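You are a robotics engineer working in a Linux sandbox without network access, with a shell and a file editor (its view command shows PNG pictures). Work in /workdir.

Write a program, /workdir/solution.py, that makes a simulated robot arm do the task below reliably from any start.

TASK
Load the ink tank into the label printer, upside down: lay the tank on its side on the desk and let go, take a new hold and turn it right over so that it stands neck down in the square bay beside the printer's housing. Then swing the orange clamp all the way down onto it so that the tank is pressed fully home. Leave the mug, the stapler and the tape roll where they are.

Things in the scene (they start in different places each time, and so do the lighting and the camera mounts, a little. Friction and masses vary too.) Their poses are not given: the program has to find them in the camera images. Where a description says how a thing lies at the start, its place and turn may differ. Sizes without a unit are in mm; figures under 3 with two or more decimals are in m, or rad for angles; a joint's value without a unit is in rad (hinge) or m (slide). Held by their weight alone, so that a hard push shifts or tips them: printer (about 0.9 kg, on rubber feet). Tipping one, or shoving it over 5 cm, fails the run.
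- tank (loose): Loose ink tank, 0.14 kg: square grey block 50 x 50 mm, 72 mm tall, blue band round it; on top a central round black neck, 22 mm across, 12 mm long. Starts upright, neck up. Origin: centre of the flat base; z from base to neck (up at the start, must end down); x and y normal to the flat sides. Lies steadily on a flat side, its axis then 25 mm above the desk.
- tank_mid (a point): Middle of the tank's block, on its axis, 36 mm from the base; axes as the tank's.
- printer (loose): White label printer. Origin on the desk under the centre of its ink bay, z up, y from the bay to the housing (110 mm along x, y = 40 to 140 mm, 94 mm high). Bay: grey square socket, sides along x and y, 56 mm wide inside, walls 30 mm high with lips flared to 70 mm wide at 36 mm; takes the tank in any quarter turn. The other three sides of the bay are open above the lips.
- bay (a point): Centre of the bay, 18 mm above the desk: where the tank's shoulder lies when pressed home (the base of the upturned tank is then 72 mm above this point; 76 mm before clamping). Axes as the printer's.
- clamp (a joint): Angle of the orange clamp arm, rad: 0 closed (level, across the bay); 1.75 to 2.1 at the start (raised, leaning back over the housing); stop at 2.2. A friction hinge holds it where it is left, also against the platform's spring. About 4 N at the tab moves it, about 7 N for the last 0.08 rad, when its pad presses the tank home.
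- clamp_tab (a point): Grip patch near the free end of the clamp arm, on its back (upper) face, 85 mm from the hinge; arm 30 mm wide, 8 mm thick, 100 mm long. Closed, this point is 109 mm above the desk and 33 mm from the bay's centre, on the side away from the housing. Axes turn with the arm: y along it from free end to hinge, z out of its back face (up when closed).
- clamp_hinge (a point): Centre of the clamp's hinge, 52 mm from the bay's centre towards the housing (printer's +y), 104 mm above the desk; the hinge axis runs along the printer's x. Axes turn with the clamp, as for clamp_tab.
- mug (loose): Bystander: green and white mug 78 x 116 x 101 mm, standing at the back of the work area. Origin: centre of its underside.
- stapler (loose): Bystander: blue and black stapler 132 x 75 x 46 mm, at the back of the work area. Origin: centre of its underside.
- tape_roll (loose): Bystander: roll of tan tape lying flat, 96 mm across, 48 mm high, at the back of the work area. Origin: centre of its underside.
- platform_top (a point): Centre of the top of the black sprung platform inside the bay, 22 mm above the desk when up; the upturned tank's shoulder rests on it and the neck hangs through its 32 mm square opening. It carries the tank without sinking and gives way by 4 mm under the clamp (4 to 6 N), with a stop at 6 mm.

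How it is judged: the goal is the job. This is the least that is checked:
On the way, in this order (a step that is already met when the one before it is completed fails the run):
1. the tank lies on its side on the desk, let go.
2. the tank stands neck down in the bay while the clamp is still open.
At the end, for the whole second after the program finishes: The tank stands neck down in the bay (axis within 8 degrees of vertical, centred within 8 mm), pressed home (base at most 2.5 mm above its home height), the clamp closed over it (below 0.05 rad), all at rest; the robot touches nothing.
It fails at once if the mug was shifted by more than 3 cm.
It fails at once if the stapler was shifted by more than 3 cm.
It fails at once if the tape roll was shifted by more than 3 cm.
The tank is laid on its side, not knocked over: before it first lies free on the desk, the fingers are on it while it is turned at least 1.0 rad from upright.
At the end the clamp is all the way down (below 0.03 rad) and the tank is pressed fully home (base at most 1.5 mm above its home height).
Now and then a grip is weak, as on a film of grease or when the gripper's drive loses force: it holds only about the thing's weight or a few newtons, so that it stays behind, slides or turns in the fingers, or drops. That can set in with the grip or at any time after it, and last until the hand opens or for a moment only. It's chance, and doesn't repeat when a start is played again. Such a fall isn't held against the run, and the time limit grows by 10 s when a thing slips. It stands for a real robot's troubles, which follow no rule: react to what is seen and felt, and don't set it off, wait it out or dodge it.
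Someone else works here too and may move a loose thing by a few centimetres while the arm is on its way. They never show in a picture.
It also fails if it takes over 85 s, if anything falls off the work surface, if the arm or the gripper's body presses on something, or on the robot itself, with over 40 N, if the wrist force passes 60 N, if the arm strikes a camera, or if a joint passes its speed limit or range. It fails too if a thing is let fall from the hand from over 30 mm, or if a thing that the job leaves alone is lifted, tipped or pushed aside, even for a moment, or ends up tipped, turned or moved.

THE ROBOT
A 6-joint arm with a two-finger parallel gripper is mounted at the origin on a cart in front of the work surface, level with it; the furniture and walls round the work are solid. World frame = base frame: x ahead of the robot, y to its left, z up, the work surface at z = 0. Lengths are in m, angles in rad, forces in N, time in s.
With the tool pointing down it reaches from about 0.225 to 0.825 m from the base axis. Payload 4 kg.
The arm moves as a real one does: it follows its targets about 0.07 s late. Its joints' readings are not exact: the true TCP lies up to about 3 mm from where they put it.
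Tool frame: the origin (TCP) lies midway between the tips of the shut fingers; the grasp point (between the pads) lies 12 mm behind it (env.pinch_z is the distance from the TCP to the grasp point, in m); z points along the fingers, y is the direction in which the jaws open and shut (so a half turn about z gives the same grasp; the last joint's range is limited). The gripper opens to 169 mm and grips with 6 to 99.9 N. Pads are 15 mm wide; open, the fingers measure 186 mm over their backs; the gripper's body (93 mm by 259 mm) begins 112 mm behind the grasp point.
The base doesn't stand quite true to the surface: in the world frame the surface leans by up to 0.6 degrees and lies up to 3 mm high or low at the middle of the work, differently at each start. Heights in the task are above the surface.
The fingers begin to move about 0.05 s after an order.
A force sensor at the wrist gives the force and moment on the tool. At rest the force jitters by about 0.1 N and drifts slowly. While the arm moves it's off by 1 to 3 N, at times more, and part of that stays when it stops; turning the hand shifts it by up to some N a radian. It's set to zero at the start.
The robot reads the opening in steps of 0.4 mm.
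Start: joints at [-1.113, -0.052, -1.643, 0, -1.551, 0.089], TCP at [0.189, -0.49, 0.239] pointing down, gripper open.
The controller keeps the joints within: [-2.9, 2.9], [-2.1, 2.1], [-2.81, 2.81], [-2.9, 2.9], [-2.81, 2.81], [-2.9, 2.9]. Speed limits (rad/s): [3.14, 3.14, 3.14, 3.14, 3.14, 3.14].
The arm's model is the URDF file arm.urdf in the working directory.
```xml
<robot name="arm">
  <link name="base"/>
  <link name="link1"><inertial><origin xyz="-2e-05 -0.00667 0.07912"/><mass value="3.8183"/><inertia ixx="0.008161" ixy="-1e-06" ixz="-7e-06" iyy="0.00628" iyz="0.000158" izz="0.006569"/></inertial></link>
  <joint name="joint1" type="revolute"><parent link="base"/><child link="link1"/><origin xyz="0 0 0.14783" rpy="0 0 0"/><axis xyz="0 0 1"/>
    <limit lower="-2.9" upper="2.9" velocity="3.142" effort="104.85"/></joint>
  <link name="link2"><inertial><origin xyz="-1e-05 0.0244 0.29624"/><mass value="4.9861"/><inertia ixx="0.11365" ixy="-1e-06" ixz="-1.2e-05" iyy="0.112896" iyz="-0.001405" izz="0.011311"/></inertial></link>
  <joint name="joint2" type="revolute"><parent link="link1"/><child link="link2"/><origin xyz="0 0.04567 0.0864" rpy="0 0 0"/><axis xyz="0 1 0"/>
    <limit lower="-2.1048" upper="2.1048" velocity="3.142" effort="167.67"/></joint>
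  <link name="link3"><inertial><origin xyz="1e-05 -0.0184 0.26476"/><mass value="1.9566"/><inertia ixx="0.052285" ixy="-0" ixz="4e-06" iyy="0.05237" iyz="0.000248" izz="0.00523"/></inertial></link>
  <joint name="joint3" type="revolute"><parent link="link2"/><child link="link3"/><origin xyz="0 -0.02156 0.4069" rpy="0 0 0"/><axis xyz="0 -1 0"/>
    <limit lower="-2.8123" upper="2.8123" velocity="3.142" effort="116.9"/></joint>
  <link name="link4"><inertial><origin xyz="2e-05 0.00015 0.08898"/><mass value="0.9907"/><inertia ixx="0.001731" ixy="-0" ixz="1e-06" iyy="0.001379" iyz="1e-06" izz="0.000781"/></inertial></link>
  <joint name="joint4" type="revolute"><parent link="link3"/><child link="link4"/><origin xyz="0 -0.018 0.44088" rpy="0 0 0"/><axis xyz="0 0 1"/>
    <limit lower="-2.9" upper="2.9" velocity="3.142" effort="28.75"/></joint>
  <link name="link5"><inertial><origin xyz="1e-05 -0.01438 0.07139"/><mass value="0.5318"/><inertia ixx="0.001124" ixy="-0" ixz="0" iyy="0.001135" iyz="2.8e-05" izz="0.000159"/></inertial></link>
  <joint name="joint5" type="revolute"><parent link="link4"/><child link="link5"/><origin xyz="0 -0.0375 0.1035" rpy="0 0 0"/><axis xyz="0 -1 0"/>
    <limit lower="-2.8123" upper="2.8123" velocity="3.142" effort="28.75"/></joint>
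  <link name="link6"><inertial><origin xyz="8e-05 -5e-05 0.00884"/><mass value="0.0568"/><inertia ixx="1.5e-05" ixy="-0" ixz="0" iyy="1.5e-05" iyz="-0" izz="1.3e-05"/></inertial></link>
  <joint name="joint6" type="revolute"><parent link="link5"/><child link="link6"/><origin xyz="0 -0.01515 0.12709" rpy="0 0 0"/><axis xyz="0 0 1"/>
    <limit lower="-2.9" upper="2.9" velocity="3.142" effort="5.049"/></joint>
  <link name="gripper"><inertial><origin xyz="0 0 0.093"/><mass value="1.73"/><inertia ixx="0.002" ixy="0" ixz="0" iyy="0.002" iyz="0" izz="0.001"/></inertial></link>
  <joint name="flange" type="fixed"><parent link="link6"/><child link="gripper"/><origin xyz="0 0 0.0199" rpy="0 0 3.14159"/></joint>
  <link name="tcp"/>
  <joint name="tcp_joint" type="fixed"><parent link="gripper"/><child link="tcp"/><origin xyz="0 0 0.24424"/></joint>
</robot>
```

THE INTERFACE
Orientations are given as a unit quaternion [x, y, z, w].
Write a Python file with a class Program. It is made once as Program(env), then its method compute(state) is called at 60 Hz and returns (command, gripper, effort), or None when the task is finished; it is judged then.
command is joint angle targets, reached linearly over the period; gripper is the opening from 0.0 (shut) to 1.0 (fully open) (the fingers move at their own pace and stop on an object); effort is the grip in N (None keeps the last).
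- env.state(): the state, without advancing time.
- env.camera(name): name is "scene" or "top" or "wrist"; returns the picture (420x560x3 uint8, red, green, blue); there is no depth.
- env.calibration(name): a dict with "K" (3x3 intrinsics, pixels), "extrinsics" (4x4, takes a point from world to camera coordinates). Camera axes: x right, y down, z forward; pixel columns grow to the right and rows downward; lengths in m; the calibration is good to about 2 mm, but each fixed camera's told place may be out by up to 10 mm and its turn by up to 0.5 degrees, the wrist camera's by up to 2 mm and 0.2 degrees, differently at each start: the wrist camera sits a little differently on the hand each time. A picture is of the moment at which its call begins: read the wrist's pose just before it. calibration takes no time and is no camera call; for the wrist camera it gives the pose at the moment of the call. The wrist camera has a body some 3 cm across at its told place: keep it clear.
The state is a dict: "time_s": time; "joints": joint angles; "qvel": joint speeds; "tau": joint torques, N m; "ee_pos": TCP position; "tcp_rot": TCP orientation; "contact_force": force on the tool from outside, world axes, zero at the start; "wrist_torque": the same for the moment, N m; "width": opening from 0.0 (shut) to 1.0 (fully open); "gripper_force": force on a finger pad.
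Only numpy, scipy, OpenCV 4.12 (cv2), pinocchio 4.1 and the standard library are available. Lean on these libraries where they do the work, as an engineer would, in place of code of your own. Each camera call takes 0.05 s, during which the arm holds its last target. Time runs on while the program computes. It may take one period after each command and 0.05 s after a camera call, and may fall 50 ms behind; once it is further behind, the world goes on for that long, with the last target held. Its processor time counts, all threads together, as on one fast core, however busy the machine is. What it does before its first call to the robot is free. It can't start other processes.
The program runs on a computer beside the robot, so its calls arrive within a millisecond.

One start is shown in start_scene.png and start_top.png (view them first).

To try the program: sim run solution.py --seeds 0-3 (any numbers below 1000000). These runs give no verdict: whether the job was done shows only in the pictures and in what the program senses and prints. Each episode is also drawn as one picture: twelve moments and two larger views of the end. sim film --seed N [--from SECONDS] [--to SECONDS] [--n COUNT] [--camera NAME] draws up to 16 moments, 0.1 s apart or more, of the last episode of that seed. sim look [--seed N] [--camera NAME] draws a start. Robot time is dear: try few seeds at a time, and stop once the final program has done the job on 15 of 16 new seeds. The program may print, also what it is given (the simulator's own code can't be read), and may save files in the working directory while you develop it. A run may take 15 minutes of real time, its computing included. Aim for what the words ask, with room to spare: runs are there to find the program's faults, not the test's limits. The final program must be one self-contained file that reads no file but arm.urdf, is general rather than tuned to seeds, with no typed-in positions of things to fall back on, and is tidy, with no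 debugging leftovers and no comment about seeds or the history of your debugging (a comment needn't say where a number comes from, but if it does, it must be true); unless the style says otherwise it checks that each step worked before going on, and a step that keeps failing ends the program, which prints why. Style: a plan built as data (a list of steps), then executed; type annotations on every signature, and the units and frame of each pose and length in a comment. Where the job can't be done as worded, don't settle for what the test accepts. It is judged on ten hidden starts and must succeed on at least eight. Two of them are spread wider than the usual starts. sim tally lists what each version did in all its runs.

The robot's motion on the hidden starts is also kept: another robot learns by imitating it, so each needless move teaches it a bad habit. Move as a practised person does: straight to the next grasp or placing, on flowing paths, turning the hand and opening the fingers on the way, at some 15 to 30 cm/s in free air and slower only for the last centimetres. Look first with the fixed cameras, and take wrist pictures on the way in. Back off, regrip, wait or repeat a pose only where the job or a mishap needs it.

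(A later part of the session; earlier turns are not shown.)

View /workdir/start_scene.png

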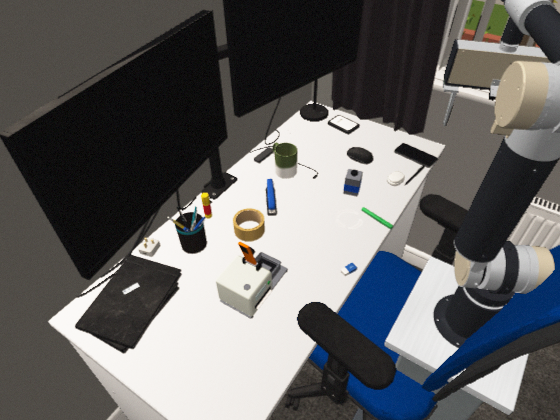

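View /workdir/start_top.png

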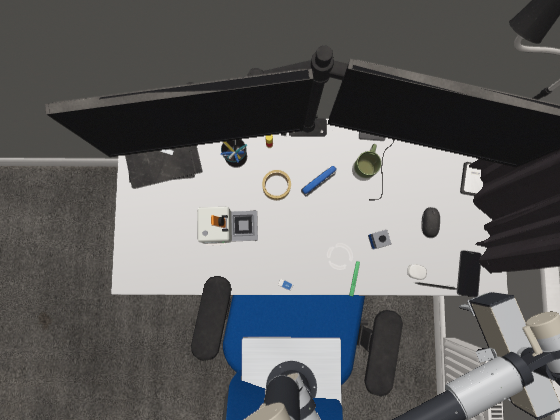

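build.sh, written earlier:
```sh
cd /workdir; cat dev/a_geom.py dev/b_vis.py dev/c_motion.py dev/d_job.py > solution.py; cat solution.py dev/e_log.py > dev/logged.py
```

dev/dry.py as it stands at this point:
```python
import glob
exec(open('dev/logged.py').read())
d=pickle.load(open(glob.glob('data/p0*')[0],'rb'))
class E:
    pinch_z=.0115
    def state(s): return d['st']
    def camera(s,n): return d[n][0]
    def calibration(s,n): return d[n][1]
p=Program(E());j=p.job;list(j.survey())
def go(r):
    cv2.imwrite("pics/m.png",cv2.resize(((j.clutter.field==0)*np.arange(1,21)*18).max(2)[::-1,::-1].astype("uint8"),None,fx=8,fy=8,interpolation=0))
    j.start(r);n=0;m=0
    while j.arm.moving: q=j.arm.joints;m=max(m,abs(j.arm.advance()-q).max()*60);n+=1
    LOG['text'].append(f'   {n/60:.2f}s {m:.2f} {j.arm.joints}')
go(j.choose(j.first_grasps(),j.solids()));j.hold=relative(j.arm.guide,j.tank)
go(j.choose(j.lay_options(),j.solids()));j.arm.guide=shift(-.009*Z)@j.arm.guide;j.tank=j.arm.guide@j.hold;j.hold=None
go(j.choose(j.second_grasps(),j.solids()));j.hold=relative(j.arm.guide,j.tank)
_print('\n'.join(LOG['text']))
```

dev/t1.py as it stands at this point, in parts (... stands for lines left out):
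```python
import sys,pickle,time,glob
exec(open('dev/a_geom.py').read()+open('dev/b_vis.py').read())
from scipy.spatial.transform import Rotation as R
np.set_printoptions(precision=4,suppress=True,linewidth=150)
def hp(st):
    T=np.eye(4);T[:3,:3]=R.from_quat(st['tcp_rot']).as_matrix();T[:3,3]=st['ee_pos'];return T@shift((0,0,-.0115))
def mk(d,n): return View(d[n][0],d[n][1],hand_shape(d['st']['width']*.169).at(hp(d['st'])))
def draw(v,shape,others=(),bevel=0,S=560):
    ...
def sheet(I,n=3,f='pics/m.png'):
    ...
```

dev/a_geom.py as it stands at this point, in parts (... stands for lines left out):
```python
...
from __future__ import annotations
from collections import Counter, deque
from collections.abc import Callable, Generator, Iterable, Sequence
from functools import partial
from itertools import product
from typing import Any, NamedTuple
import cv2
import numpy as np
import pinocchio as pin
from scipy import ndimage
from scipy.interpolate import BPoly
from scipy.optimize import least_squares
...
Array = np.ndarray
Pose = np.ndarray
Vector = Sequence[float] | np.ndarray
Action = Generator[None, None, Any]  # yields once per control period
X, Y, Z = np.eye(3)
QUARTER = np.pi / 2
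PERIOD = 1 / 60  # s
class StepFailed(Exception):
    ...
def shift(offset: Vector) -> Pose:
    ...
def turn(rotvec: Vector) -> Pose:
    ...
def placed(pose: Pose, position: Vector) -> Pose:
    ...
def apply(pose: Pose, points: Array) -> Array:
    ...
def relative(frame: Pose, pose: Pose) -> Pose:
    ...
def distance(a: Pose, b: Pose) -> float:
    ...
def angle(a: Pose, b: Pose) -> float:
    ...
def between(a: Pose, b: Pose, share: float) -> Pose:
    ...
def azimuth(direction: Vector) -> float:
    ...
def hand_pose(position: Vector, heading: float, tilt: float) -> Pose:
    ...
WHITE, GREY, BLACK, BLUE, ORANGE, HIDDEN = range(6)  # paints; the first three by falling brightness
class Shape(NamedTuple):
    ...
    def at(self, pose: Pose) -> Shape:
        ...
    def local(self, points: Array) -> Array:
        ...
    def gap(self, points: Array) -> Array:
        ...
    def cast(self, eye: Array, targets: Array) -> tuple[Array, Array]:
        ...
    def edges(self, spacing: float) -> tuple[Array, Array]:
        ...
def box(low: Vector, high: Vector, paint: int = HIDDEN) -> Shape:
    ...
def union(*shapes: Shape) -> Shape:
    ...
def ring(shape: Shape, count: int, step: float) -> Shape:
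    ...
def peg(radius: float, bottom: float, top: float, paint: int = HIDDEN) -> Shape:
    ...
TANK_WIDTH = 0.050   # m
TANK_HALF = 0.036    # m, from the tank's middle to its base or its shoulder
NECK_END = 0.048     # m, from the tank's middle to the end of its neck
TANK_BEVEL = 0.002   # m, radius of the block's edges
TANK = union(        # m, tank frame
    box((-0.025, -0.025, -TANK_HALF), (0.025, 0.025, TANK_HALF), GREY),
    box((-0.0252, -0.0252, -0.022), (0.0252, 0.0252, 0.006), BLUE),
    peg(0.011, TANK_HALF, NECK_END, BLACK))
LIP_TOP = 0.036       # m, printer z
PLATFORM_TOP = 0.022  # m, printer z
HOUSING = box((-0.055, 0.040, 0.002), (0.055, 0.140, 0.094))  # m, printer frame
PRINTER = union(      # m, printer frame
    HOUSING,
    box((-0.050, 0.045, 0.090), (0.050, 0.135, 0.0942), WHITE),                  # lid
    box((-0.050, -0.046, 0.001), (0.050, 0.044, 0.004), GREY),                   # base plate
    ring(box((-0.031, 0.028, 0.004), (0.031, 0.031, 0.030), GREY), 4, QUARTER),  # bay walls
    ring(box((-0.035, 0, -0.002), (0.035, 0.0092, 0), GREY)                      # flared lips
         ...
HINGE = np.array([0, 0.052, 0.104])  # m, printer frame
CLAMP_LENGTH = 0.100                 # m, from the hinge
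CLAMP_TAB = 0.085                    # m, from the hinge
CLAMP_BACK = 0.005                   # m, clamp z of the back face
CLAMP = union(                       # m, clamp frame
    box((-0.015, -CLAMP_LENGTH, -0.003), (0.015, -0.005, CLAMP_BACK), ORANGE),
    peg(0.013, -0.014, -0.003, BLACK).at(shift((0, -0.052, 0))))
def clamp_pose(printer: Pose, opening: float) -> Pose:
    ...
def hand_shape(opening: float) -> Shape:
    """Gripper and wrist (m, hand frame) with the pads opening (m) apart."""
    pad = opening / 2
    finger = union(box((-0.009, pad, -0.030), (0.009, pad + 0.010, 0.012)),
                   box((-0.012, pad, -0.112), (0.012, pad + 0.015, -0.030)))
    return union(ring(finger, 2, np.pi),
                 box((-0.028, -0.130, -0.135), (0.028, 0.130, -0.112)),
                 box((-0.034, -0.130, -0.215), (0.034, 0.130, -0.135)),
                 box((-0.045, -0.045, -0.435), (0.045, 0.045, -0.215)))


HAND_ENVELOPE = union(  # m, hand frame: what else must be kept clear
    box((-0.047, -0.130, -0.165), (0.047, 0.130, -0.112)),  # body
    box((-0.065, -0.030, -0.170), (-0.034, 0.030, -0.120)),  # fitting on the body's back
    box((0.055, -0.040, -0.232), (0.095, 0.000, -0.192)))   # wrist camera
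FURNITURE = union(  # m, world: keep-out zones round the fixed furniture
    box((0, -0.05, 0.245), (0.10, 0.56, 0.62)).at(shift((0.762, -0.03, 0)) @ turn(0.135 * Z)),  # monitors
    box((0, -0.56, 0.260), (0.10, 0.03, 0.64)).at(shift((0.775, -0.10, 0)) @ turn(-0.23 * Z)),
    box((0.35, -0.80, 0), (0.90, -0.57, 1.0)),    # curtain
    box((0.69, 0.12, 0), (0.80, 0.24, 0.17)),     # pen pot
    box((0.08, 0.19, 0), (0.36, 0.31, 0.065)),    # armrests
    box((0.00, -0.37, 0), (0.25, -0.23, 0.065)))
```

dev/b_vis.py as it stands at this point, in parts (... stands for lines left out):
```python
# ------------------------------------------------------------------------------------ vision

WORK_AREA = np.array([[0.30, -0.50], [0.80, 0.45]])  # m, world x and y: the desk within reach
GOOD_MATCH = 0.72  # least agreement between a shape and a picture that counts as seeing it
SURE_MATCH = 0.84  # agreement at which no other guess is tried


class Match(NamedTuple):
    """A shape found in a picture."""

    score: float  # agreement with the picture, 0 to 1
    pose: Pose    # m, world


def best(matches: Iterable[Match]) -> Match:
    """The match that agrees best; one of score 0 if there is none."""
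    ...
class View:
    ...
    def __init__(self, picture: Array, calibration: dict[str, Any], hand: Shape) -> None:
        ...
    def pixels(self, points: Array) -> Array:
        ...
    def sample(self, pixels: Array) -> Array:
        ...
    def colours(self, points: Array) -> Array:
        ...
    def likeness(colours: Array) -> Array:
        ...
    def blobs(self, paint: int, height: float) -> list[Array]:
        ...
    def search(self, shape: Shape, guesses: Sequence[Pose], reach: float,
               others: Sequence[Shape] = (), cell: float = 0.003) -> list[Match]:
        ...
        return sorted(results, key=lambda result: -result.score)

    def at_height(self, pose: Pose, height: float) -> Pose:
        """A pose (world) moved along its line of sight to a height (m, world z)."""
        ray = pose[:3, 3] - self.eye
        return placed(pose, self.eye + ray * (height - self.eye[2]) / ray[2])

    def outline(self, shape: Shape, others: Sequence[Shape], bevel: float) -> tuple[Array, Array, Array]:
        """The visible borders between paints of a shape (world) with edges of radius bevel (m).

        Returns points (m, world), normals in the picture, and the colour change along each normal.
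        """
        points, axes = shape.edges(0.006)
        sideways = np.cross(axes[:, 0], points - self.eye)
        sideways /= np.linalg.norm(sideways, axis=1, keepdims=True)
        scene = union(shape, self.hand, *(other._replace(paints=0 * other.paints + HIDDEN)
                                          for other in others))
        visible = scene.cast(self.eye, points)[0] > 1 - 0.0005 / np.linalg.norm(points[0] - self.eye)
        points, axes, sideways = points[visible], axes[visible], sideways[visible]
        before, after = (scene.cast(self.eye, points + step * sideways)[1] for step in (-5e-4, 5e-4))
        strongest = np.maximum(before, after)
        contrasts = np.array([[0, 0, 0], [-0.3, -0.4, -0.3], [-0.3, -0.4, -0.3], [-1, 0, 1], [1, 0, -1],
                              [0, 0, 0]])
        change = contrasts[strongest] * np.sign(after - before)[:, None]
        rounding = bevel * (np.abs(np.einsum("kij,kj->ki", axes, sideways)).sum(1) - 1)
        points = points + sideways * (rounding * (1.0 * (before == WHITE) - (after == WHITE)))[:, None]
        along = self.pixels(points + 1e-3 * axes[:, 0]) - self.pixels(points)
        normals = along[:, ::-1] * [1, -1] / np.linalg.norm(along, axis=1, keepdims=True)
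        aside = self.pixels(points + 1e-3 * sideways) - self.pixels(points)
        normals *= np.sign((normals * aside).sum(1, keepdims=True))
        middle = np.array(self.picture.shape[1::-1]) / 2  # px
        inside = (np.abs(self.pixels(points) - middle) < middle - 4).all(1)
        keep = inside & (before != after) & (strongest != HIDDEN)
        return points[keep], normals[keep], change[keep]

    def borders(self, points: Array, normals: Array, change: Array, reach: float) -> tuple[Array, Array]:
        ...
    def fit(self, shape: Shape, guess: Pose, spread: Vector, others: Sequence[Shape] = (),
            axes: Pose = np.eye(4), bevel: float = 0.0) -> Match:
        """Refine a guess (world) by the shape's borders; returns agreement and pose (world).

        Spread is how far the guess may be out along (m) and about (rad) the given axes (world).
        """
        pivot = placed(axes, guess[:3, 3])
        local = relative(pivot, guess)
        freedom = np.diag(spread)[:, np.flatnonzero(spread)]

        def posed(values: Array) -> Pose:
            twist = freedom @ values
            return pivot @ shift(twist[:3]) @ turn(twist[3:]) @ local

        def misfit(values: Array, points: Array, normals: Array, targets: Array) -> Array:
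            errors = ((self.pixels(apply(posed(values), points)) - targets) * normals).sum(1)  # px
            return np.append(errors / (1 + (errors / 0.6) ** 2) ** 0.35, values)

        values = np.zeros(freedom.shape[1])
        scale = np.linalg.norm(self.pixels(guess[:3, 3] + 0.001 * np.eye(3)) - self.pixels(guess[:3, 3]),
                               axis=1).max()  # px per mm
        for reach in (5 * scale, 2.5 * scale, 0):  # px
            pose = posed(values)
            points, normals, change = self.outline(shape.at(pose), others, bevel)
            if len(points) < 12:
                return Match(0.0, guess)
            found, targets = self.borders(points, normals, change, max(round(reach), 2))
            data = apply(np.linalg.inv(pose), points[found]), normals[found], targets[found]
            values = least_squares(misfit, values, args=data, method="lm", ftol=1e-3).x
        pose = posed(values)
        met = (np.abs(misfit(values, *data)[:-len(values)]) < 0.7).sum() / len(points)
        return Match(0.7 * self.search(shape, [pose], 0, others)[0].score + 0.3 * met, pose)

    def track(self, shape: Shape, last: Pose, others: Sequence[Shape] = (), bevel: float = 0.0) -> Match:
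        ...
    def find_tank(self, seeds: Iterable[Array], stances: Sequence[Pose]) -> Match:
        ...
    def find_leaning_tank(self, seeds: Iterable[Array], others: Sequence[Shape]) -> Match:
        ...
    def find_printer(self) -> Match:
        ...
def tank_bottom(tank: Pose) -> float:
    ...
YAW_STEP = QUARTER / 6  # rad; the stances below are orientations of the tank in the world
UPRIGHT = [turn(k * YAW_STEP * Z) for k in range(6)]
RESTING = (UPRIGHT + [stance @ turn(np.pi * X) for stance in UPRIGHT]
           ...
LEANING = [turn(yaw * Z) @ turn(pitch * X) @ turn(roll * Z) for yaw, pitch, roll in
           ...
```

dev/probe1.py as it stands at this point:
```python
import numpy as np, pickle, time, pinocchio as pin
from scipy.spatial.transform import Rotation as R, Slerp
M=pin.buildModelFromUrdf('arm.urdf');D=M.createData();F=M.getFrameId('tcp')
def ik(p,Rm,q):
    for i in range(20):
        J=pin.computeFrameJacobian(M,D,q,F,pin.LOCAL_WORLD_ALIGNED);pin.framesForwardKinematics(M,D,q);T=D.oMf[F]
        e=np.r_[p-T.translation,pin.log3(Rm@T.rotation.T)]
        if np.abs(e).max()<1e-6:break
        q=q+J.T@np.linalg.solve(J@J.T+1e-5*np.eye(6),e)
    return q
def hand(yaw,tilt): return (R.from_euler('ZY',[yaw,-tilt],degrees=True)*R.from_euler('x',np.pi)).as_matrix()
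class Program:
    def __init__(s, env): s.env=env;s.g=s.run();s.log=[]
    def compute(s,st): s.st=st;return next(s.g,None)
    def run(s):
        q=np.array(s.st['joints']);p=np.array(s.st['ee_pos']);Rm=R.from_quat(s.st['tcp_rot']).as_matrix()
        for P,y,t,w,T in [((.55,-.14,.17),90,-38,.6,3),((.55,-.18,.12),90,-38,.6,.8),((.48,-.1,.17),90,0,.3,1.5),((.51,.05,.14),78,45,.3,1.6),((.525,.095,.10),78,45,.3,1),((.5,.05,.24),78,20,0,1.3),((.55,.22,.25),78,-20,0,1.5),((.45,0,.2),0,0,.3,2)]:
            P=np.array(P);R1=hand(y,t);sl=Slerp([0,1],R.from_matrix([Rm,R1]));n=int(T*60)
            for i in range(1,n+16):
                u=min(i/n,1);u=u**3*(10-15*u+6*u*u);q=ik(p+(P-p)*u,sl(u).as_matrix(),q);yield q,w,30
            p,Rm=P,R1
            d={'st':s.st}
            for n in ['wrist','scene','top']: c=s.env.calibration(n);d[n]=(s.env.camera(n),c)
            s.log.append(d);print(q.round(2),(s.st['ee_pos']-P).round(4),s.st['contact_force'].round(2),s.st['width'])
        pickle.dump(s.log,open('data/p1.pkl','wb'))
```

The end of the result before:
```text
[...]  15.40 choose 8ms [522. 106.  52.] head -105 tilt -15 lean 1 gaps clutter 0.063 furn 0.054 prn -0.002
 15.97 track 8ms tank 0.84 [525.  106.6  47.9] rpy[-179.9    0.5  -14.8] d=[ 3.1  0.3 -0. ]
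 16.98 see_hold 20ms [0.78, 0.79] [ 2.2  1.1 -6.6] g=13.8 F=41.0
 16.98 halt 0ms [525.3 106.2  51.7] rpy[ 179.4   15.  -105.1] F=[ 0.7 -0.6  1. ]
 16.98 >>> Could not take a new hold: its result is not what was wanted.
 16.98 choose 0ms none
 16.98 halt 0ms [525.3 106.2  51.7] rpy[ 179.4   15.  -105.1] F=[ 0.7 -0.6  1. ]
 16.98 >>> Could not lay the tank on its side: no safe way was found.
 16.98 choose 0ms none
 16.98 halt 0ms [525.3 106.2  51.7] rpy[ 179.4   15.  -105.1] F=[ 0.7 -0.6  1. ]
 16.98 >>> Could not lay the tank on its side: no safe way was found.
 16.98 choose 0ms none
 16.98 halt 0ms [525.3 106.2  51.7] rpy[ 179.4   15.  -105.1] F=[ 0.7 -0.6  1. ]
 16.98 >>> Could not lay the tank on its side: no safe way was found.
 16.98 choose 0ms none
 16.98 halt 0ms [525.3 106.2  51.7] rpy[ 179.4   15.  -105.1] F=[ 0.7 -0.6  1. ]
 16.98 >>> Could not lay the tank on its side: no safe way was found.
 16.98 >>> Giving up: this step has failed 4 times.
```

```bash
cd /workdir; cat > dev/u.py <<'E'
import sys,pickle,time,glob
exec(open('solution.py').read())
np.set_printoptions(precision=4,suppress=True,linewidth=170)
def load(k): return pickle.load(open(f'data/r_{k}.pkl','rb'))
def mk(d): return View(d['img'],d['cal'],hand_shape(d['st']['width']*.169).at(d['hand']))
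def draw(v,shapes,c0,w=170,S=420,txt=''):
    k=S/w;A=np.array([[k,0,S/2-k*c0[0]],[0,k,S/2-k*c0[1]]])
    I=cv2.warpAffine(np.clip(v.picture[...,::-1]*230,0,255).astype('uint8'),A,(S,S),flags=cv2.INTER_CUBIC)
    for shape,others,bevel in shapes:
        p,n,c=v.outline(shape,others,bevel)
        if not len(p): continue
        px=v.pixels(p);f,t=v.borders(p,n,c,2)
        for a,b,ff in zip(px,t,f):
            if ff: cv2.circle(I,tuple(int(round(x)) for x in A@[*b,1]),1,(0,255,0),-1)
            cv2.circle(I,tuple(int(round(x)) for x in A@[*a,1]),1,(0,0,255),-1)
    cv2.putText(I,txt,(4,16),0,.55,(0,200,255),2)
    return I
def sheet(I,n=4,f='pics/m.png'):
    I=I+[0*I[0]]*(-len(I)%n);cv2.imwrite(f,np.vstack([np.hstack(I[i:i+n]) for i in range(0,len(I),n)]))
E
cat > dev/show.py <<'E'
exec(open('dev/u.py').read())
L=load(sys.argv[1]);a,b=(float(x) for x in sys.argv[2:4]);I=[]
for i,d in enumerate(L['pics']):
    if d['n']=='wrist' and a<=d['st']['time_s']<=b:
        v=mk(d);T=d['tank'] if d['hold'] is None else d['hand']@d['hold'];P=PRINTER.at(d['printer'])
        I.append(draw(v,[(TANK.at(T),[P],TANK_BEVEL),(P,[TANK.at(T)],0)],(310,215),200,txt=f"{i} {d['st']['time_s']:.2f}"))
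sheet(I[:16])
E
python dev/show.py 97241 0 20
```

View /workdir/pics/m.png

View /workdir/pics/film_3_0.png

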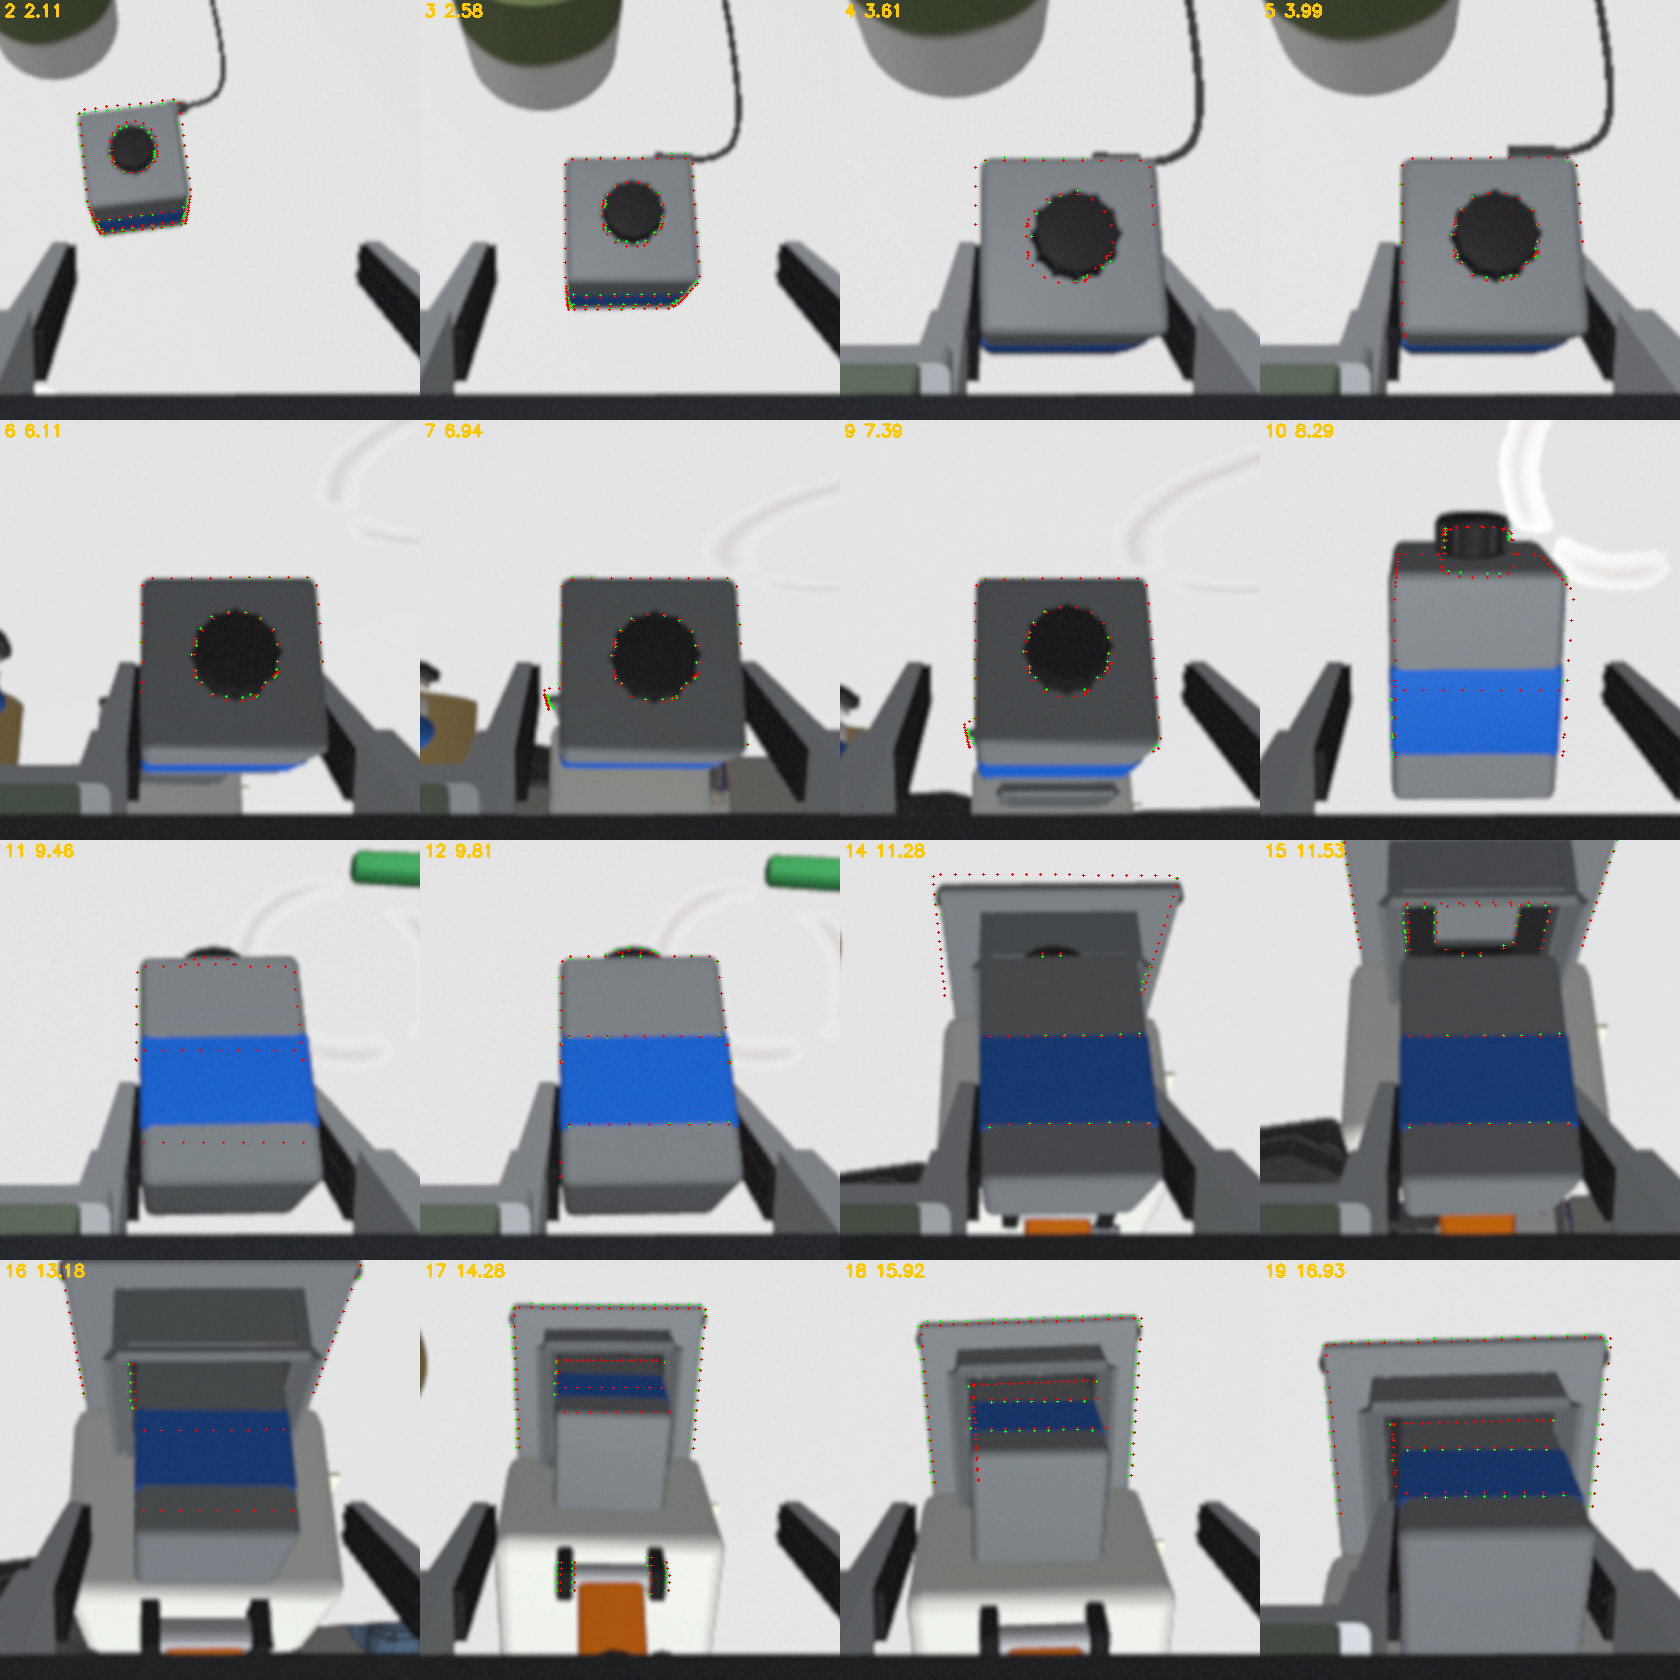

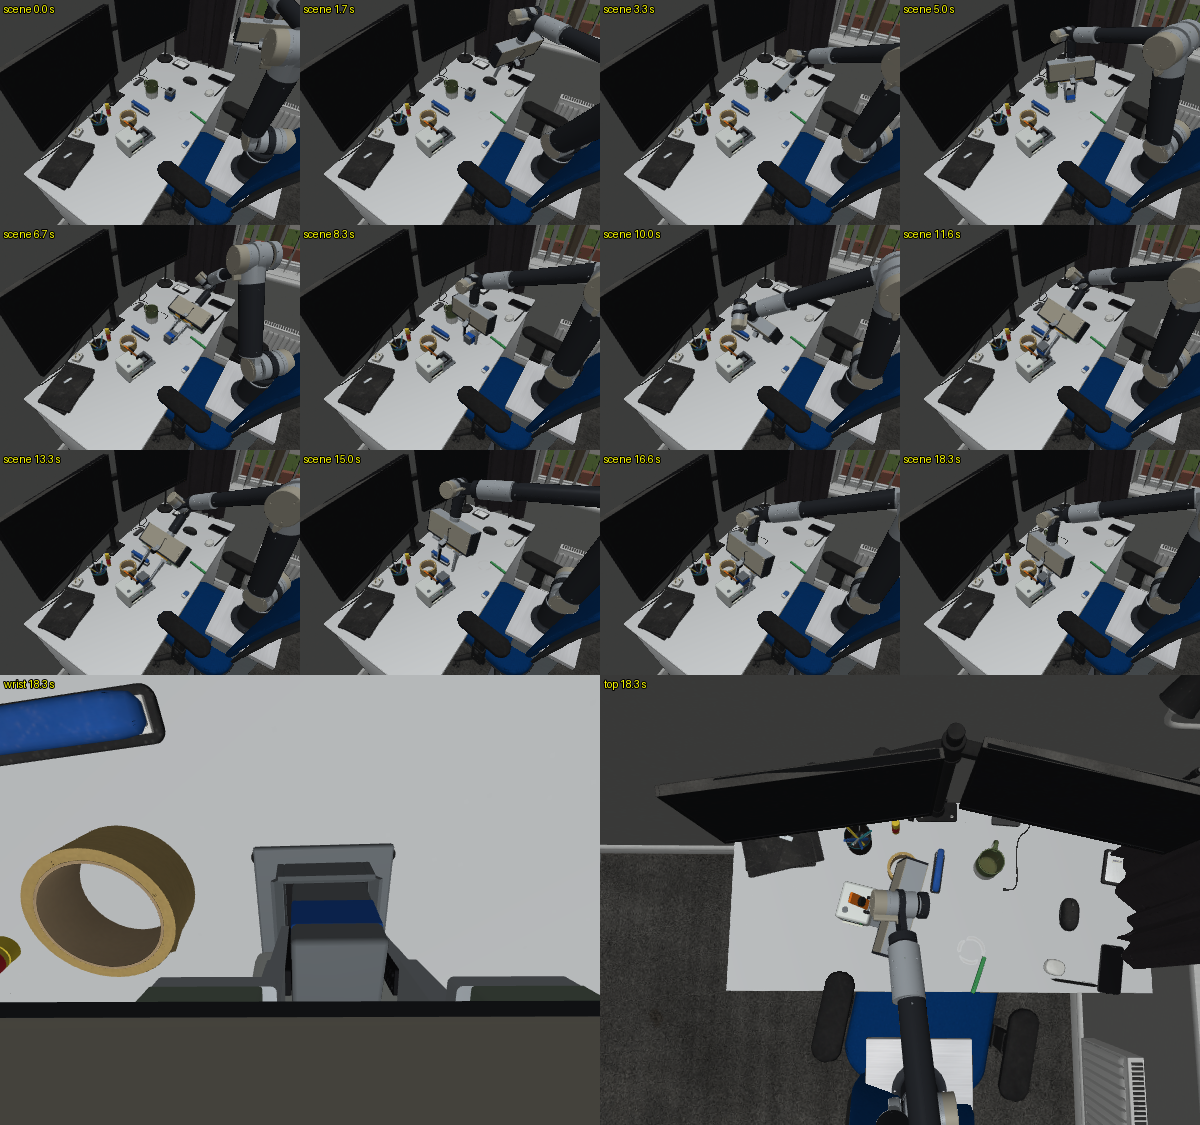

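```bash
cd /workdir; python - <<'E'
a=open('dev/a_geom.py').read()
a=a.replace("""(0.012, pad + 0.015, -0.030)))
    return union(ring(finger, 2, np.pi),
                 box((-0.028, -0.130, -0.135), (0.028, 0.130, -0.112)),
""","""(0.012, pad + 0.015, -0.030)),
                   box((-0.028, pad + 0.008, -0.135), (0.028, pad + 0.070, -0.112)))
    return union(ring(finger, 2, np.pi),
""")
open('dev/a_geom.py','w').write(a)
b=open('dev/b_vis.py').read()
old=b[b.index("    def outline("):b.index("    def fit(")]
new='''    def outline(self, shape: Shape, others: Sequence[Shape], bevel: float) -> Outline:
        """The visible edges of a shape (world) among others (world), rounded to a radius bevel (m)."""
        points, axes = shape.edges(0.006)
        scene = union(shape, self.hand, *(other._replace(paints=0 * other.paints + HIDDEN) for other in others))
        slack = 0.0005 / np.linalg.norm(points[0] - self.eye)
        middle = np.array(self.picture.shape[1::-1]) / 2  # px
        visible = (np.abs(self.pixels(points) - middle) < middle - 4).all(1)
        visible &= scene.cast(self.eye, points)[0] > 1 - slack
        points, axes = points[visible], axes[visible]
        sideways = np.cross(axes[:, 0], points - self.eye)
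        sideways /= np.linalg.norm(sideways, axis=1, keepdims=True)
        (near, before), (far, after) = (scene.cast(self.eye, points + step * sideways) for step in (-5e-4, 5e-4))
        strongest = np.maximum(before % HIDDEN, after % HIDDEN)
        sense = 1.0 * (after == strongest) - (before == strongest)
        sense[(strongest == GREY) & (np.maximum(before, after) == HIDDEN)] = 0
        covered = ((before == HIDDEN) & (near < 1 + 4 * slack)) | ((after == HIDDEN) & (far < 1 + 4 * slack))
        keep = (strongest != WHITE) & ~covered & ((before != after) | (near + far > 2 + 1.5 * slack))
        rounding = bevel * (np.abs(np.einsum("kij,kj->ki", axes, sideways)).sum(1) - 1) * (strongest != BLACK)
        inward = 1.0 * (before % HIDDEN == WHITE) - (after % HIDDEN == WHITE)
        points = points + sideways * (rounding * inward)[:, None]
        along, aside = (self.pixels(points + 1e-3 * way) - self.pixels(points) for way in (axes[:, 0], sideways))
        normals = along[:, ::-1] * [1, -1] / np.linalg.norm(along, axis=1, keepdims=True)
        normals *= np.sign((normals * aside).sum(1, keepdims=True))
        return Outline(points[keep], normals[keep], CONTRASTS[strongest[keep]], sense[keep])

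    def borders(self, outline: Outline, reach: float) -> tuple[Array, Array]:
        """Which points of an outline have a border in the picture within reach (px), and where (px)."""
        steps = np.arange(-reach - 1.5, reach + 1.6, 0.5)
        pixels = self.pixels(outline.points)
        colours = self.sample(pixels[:, None] + steps[:, None] * outline.normals[:, None])
        profile = np.einsum("ksc,kc->ks", colours, outline.contrasts)
        slope = np.nan_to_num(profile[:, 4:] - profile[:, :-4])
        slope = np.where(outline.senses[:, None] == 0, np.abs(slope), outline.senses[:, None] * slope)
        left, middle, right = slope[:, :-2], slope[:, 1:-1], slope[:, 2:]
        peaks = (middle >= left) & (middle > right) & (middle > 0.04)
        merit = peaks * np.minimum(middle, 0.15) / (1 + (steps[3:-3] / reach) ** 2)
        offsets = steps[3:-3] + 0.25 * (right - left) / np.maximum(2 * middle - left - right, 1e-6)
        offset = np.take_along_axis(offsets * peaks, merit.argmax(1)[:, None], 1)
        return peaks.any(1), pixels + offset * outline.normals

'''
b=b.replace(old,new)
b=b.replace("""            points, normals, change = self.outline(shape.at(pose), others, bevel)
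            if len(points) < 12:""","""            outline = self.outline(shape.at(pose), others, bevel)
            if len(outline.points) < 12:""").replace("self.borders(points, normals, change, max","self.borders(outline, max").replace("points[found]), normals[found]","outline.points[found]), outline.normals[found]").replace("""< 0.7).sum() / len(points)""","""< 0.7).sum() / max((found | (outline.senses != 0)).sum(), 12)""")
b=b.replace("def best(",'''class Outline(NamedTuple):
    """Points on the edges that a shape shows to a camera."""

    points: Array     # (k, 3) m, world
    normals: Array    # (k, 2) unit vectors in the picture
    contrasts: Array  # (k, 3) the mix of red, green and blue in which the edge shows
    senses: Array     # (k,) 1 if that mix rises along the normal, -1 if it falls, 0 if unknown


def best(''').replace("\n\nclass Match","CONTRASTS = np.array([[-0.3, -0.4, -0.3]] * 3 + [[-1, 0, 1], [1, 0, -1]])  # what sets each paint apart\n\n\nclass Match")
open('dev/b_vis.py','w').write(b)
u=open('dev/u.py').read()
u=u.replace("p,n,c=v.outline(shape,others,bevel)","o=v.outline(shape,others,bevel);p=o.points").replace("v.borders(p,n,c,2)","v.borders(o,2)")
open('dev/u.py','w').write(u)
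E
sh dev/build.sh
cat > dev/cal.py <<'E'
exec(open('dev/u.py').read())
from scipy.spatial.transform import Rotation as R
L=load(97241);P=L['pics'];T=np.array(L['ticks'])
print(T[(T[:,0]>12.2)&(T[:,0]<12.9)][::2,:9])
Q=pickle.load(open('data/p1.pkl','rb'))
def old(d):
    st=d['st'];T=np.eye(4);T[:3,:3]=R.from_quat(st['tcp_rot']).as_matrix();T[:3,3]=st['ee_pos']
    return dict(img=d['wrist'][0],cal=d['wrist'][1],st=st,hand=T@shift((0,0,-.0115)))
par=dict(bev=2,b0=-22,b1=6,bw=25.2,nr=11,pw=50,pf=46,p0=1,p1=4,wall=31,lipw=35,lipl=9.2,lipt=2,ro=27,rb=19,c0=18,c1=24,cy0=43,cy1=61,cz=112,f=0,cx=0,cy=0,cz_=0,rx=0,ry=0)
K=list(par)
def shapes(p):
    p={k:v/1000 for k,v in zip(K,p)}
    t=union(box((-0.025,-0.025,-.036),(.025,.025,.036),GREY),box((-p['bw'],-p['bw'],p['b0']),(p['bw'],p['bw'],p['b1']),BLUE),peg(p['nr'],.036,.048,BLACK))
    r=union(HOUSING,box((-0.050, 0.045, 0.090), (0.050, 0.135, 0.0942), WHITE),box((-p['pw'],-p['pf'],p['p0']),(p['pw'],.044,p['p1']),GREY),ring(box((-p['wall'],.028,p['p1']),(p['wall'],p['wall'],.03),GREY),4,QUARTER),
      ring(box((-p['lipw'],0,-p['lipt']),(p['lipw'],p['lipl'],0),GREY).at(shift((0,.028,.03))@turn(.709*X)),4,QUARTER),ring(box((-p['ro'],.016,p['rb']),(p['ro'],p['ro'],.022),BLACK),4,QUARTER),
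      box((-p['c1'],p['cy0'],.094),(-p['c0'],p['cy1'],p['cz']),BLACK),box((p['c0'],p['cy0'],.094),(p['c1'],p['cy1'],p['cz']),BLACK))
    return t,r,p
poses=[P[3]['tank'],placed(P[9]['tank'],np.array([.4815,-.112,.026])),P[17]['printer']]
seat=[TANK.at(P[17]['printer']@shift(SEAT)@turn(np.pi*X))]
obs=[(P[2],0,[]),(P[3],0,[]),(old(Q[0]),0,[]),(old(Q[1]),0,[]),(P[7],1,[]),(P[9],1,[]),(P[10],1,[]),(P[11],1,[])]+[(P[i],2,[TANK.at(P[i]['hand']@P[i]['hold'])]) for i in (14,15)]+[(P[i],2,seat) for i in (16,17,18)]+[(old(Q[i]),2,[CLAMP.at(clamp_pose(poses[2],2))]) for i in (2,3,4,5,7)]
I=[]
for d,k,o in obs:
    v=mk(d);S=PRINTER if k==2 else TANK;bv=0 if k==2 else TANK_BEVEL
    m=v.track(S,poses[k],o,bv);m=v.fit(S,m.pose,(.02,.02,.02,0,0,.2),o,bevel=bv);r=m.pose[:3,3]-v.eye
    print(k,round(m.score,2),(m.pose[:3,3]*1e3).round(1),round(np.degrees(azimuth(m.pose[:3,1])),1),(r*1e3).round())
    I.append(draw(v,[(S.at(m.pose),o,bv)],v.pixels(m.pose[:3,3]+.02*Z*(k==2)),(48 if k==2 else 36)/np.linalg.norm(r)))
sheet([I[i] for i in (1,3,4,6,7,8,9,10,11,14,16,17)])
E
python dev/cal.py
```

View /workdir/pics/m.png

```text
[[12.2083  0.5283  0.1141  0.0785  0.2082 -0.7049 -1.0342  0.0499 39.9288]
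 [12.2417  0.5282  0.114   0.0771  0.3412  0.0829 -1.5298  0.0499 39.9283]
 [12.275   0.5281  0.114   0.076   0.1002  0.1727 -1.4361  0.0499 39.929 ]
 [12.3083  0.5281  0.114   0.0749  0.2362 -0.2487 -1.1433  0.0499 39.9288]
 [12.3417  0.528   0.114   0.074   0.3115  0.0737 -1.0417  0.0499 39.929 ]
 [12.375   0.528   0.114   0.0731  0.0812  0.0045 -1.4772  0.0499 39.9287]
 [12.4083  0.528   0.1139  0.0722 -0.2135  0.1203 -1.1641  0.0499 39.9291]
 [12.4417  0.5279  0.1139  0.0713 -0.2217  0.1156 -0.7892  0.0499 39.929 ]
 [12.475   0.5279  0.1139  0.0704 -0.1467  0.0916 -0.7113  0.0499 39.9288]
 [12.5083  0.5279  0.1139  0.0695  0.1986  0.4214 -1.3063  0.0499 39.9291]
 [12.5417  0.5279  0.1139  0.0686  0.3742  0.145  -0.9258  0.0499 39.9289]
 [12.575   0.5279  0.1138  0.0677  0.3689  0.1871 -1.005   0.0499 39.9289]
 [12.6083  0.5278  0.1138  0.0668  0.1093  0.1922 -0.9558  0.0499 39.9261]
 [12.6417  0.5279  0.1141  0.0662  0.2381  0.592   0.7164  0.0499 39.9156]
 [12.675   0.528   0.1144  0.0659 -0.2101 -0.2037  3.8778  0.0499 39.8987]
 [12.7083  0.528   0.1144  0.0658 -1.1901 -0.7764  2.9239  0.0499 39.9065]
 [12.7417  0.5281  0.1144  0.0658  0.8987 -0.2965  0.7569  0.0526  0.    ]
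 [12.775   0.5281  0.1144  0.0657  0.1013 -0.3227  0.1282  0.0581  0.    ]
 [12.8083  0.5281  0.1144  0.0658  0.5826  0.3913  0.7863  0.0652  0.    ]
 [12.8417  0.5281  0.1144  0.0657  0.1285 -0.3293  0.3379  0.0731  0.    ]
 [12.875   0.5281  0.1144  0.0658  0.3881 -0.0129  0.8306  0.079   0.    ]]
0 0.92 [ 556.4 -240.9   28.9] 88.5 [ 102.   -4. -362.]
0 0.92 [ 556.6 -241.2   31.2] 88.6 [  67.  -24. -290.]
0 0.92 [ 559.3 -251.4   34.5] 87.7 [  29. -309. -266.]
0 0.92 [ 559.9 -250.8   34.9] 87.6 [  29. -268. -216.]
1 0.88 [ 481.  -111.5   27.7] -15.4 [ 37. 219. -37.]
1 0.9 [ 481.3 -110.4   26.9] -15.4 [ 40. 217. -57.]
1 0.92 [ 481.5 -114.    20.6] -14.8 [   3.   82. -215.]
1 0.85 [ 479.5 -116.1   25.5] -13.7 [ -40.  -70. -211.]
2 0.93 [524.  105.5   2.7] 76.8 [  39.  249. -205.]
2 0.89 [524.5 105.6   2.4] 76.6 [  33.  219. -186.]
2 0.9 [524.1 105.    3.4] 76.7 [  32.  216. -166.]
2 0.84 [524.7 102.    0.1] 76.3 [  18.  147. -357.]
2 0.89 [525.  101.9   1.9] 76.5 [  19.  138. -307.]
2 0.91 [526.   99.9  -2.9] 76.3 [  65.  125. -397.]
2 0.88 [525.5 102.1  -3.4] 76.5 [  56.  151. -355.]
2 0.85 [525.5 100.9  -1.1] 76.0 [  41.  105. -312.]
2 0.89 [525.5  98.5  -5.3] 76.6 [  46.   51. -481.]
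2 0.89 [523.5  99.   -2.2] 76.1 [  -1.   79. -426.]
```

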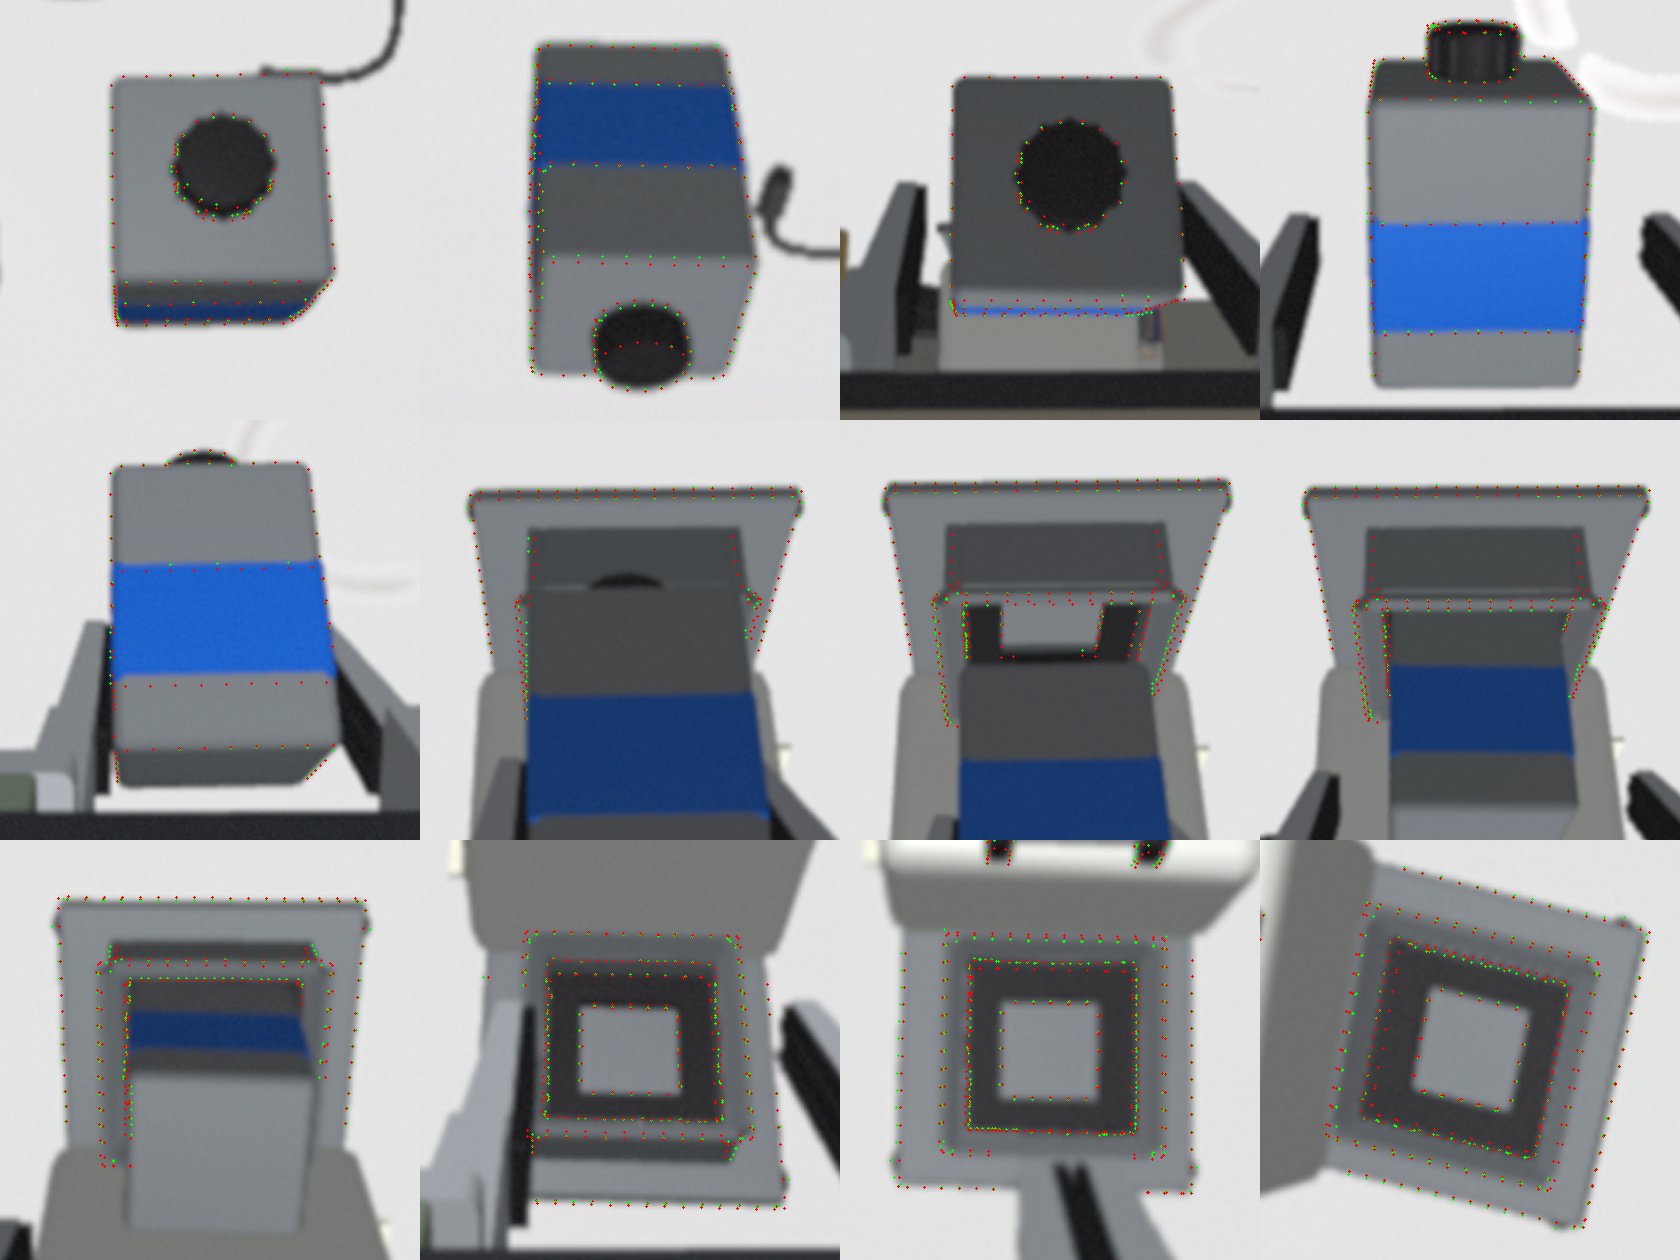

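```bash
cd /workdir; sed -i '/^print(T\[/d' dev/cal.py; cat >> dev/cal.py <<'E'
obs+=[(P[12],0,[])]
x=np.array([par[k] for k in K],float);x[K.index('wall')]=32;x[K.index('b0')]=-21;x[K.index('b1')]=7;x0=x.copy()
V=[mk(d) for d,k,o in obs]
PS=[v.track(PRINTER if k==2 else TANK,poses[k],o,0 if k==2 else .002).pose for v,(d,k,o) in zip(V,obs)];PS[-1]=P[12]['hand']@P[12]['hold']
for it in range(4):
    t,r,p=shapes(x);D=[]
    for v,(d,k,o),ps in zip(V,obs,PS):
        S=(r if k==2 else t).at(ps);o0=v.outline(S,o,0);o1=v.outline(S,o,.001*(k<2));f,tg=v.borders(v.outline(S,o,p['bev']*(k<2)),2)
        loc=S.local(o0.points)/S.halves[...,None];e=np.sort(np.abs(np.abs(loc)-1),1)[:,:2].sum(1)+(np.abs(loc).max(1)>1.001);bi=e.argmin(0)
        D.append((bi[f],loc[bi,:,np.arange(len(bi))][f],(o1.points-o0.points)[f],o0.normals[f],tg[f],(o0.senses*(o0.contrasts[:,1]<0))[f]))
    def res(z):
        t,r,p=shapes(z[:len(K)]);out=[(z[:len(K)]-x0)*.15]
        for i,(v,(d,k,o),ps,(bi,lc,rd,n,tg,sn)) in enumerate(zip(V,obs,PS,D)):
            w=z[len(K)+6*i:][:6];S=(r if k==2 else t).at(ps@shift(w[:3]/1e3)@turn(w[3:]/100))
            pts=S.poses[bi,:3,3]+np.einsum('kij,kj->ki',S.poses[bi,:3,:3],lc*S.halves[bi])+rd*p['bev']*1e3
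            out+=[((v.pixels(pts)-tg)*n).sum(1)+sn*p['f']*1e3,w[3:]*.3]
        return np.concatenate(out)
    s=least_squares(res,np.r_[x,np.zeros(6*len(V))],loss='cauchy',f_scale=.35,max_nfev=25);x=s.x[:len(K)]
    PS=[ps@shift(w[:3]/1e3)@turn(w[3:]/100) for ps,w in zip(PS,s.x[len(K):].reshape(-1,6))]
    print({k:round(float(a),2) for k,a in zip(K[:-5],x)},np.median(abs(s.fun)))
for ps in PS: print((ps[:3,3]*1e3).round(1),np.degrees(ps[2,:3]).round(1))
E
OMP_NUM_THREADS=1 python dev/cal.py | tail -23
```

```text
{'bev': 2.4, 'b0': -19.63, 'b1': 7.44, 'bw': 24.98, 'nr': 10.58, 'pw': 50.26, 'pf': 46.74, 'p0': 3.82, 'p1': 7.77, 'wall': 33.03, 'lipw': 33.97, 'lipl': 10.04, 'lipt': 0.32, 'ro': 27.95, 'rb': 19.63, 'c0': 17.54, 'c1': 25.14, 'cy0': 48.34, 'cy1': 64.48, 'cz': 110.36, 'f': 0.25} 0.2573941094678401
{'bev': 2.87, 'b0': -20.52, 'b1': 5.65, 'bw': 25.29, 'nr': 10.56, 'pw': 50.49, 'pf': 46.67, 'p0': 4.13, 'p1': 8.13, 'wall': 33.09, 'lipw': 34.32, 'lipl': 10.18, 'lipt': 0.08, 'ro': 29.2, 'rb': 20.77, 'c0': 17.36, 'c1': 25.07, 'cy0': 46.69, 'cy1': 63.14, 'cz': 113.12, 'f': 0.34} 0.22021912631649407
{'bev': 2.55, 'b0': -19.34, 'b1': 7.44, 'bw': 24.97, 'nr': 10.62, 'pw': 50.46, 'pf': 46.42, 'p0': 3.92, 'p1': 7.92, 'wall': 33.03, 'lipw': 34.15, 'lipl': 10.1, 'lipt': 0.05, 'ro': 26.99, 'rb': 20.36, 'c0': 17.33, 'c1': 25.0, 'cy0': 46.29, 'cy1': 62.65, 'cz': 113.16, 'f': 0.34} 0.23424347744110646
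{'bev': 2.88, 'b0': -20.78, 'b1': 6.98, 'bw': 25.29, 'nr': 10.53, 'pw': 50.51, 'pf': 46.71, 'p0': 3.92, 'p1': 7.94, 'wall': 33.17, 'lipw': 34.35, 'lipl': 10.21, 'lipt': 0.07, 'ro': 27.43, 'rb': 20.04, 'c0': 17.4, 'c1': 24.96, 'cy0': 46.78, 'cy1': 63.14, 'cz': 113.03, 'f': 0.28} 0.23861437773069666
[ 554.7 -240.8   34.9] [-0.3  0.1 57.3]
[ 555.4 -240.9   35.9] [-0.4 -0.3 57.3]
[ 558.5 -241.6   42.3] [-0.  -2.  57.3]
[ 558.7 -240.8   42.1] [ 0.4 -2.1 57.3]
[ 480.9 -113.2   27.7] [-57.3  -0.8  -0. ]
[ 480.9 -113.3   28.2] [-57.3  -0.5  -1.2]
[ 481.7 -115.2   27.9] [-57.3  -0.3  -0.1]
[ 479.8 -115.7   27.6] [-57.3  -0.2   0.3]
[524. 106.  -2.] [-0.1 -1.5 57.3]
[524.3 105.5  -1.1] [-0.2 -0.9 57.3]
[524.4 105.2  -0.5] [ 0.  -0.8 57.3]
[525.1 103.5  -2.8] [-0.2  2.  57.3]
[525.2 103.7  -2. ] [-0.3  1.6 57.3]
[525.2 100.6  -1.9] [-1.4  2.  57.2]
[525.7 103.7  -5.9] [-0.5  1.6 57.3]
[526.1 103.   -4.4] [-0.5  2.  57.3]
[525.5  99.1  -8.5] [-0.4  1.1 57.3]
[523.6  99.8  -3.4] [-0.4  1.7 57.3]
[ 479.8 -112.8   36.1] [-57.3  -0.3  -0.9]
```

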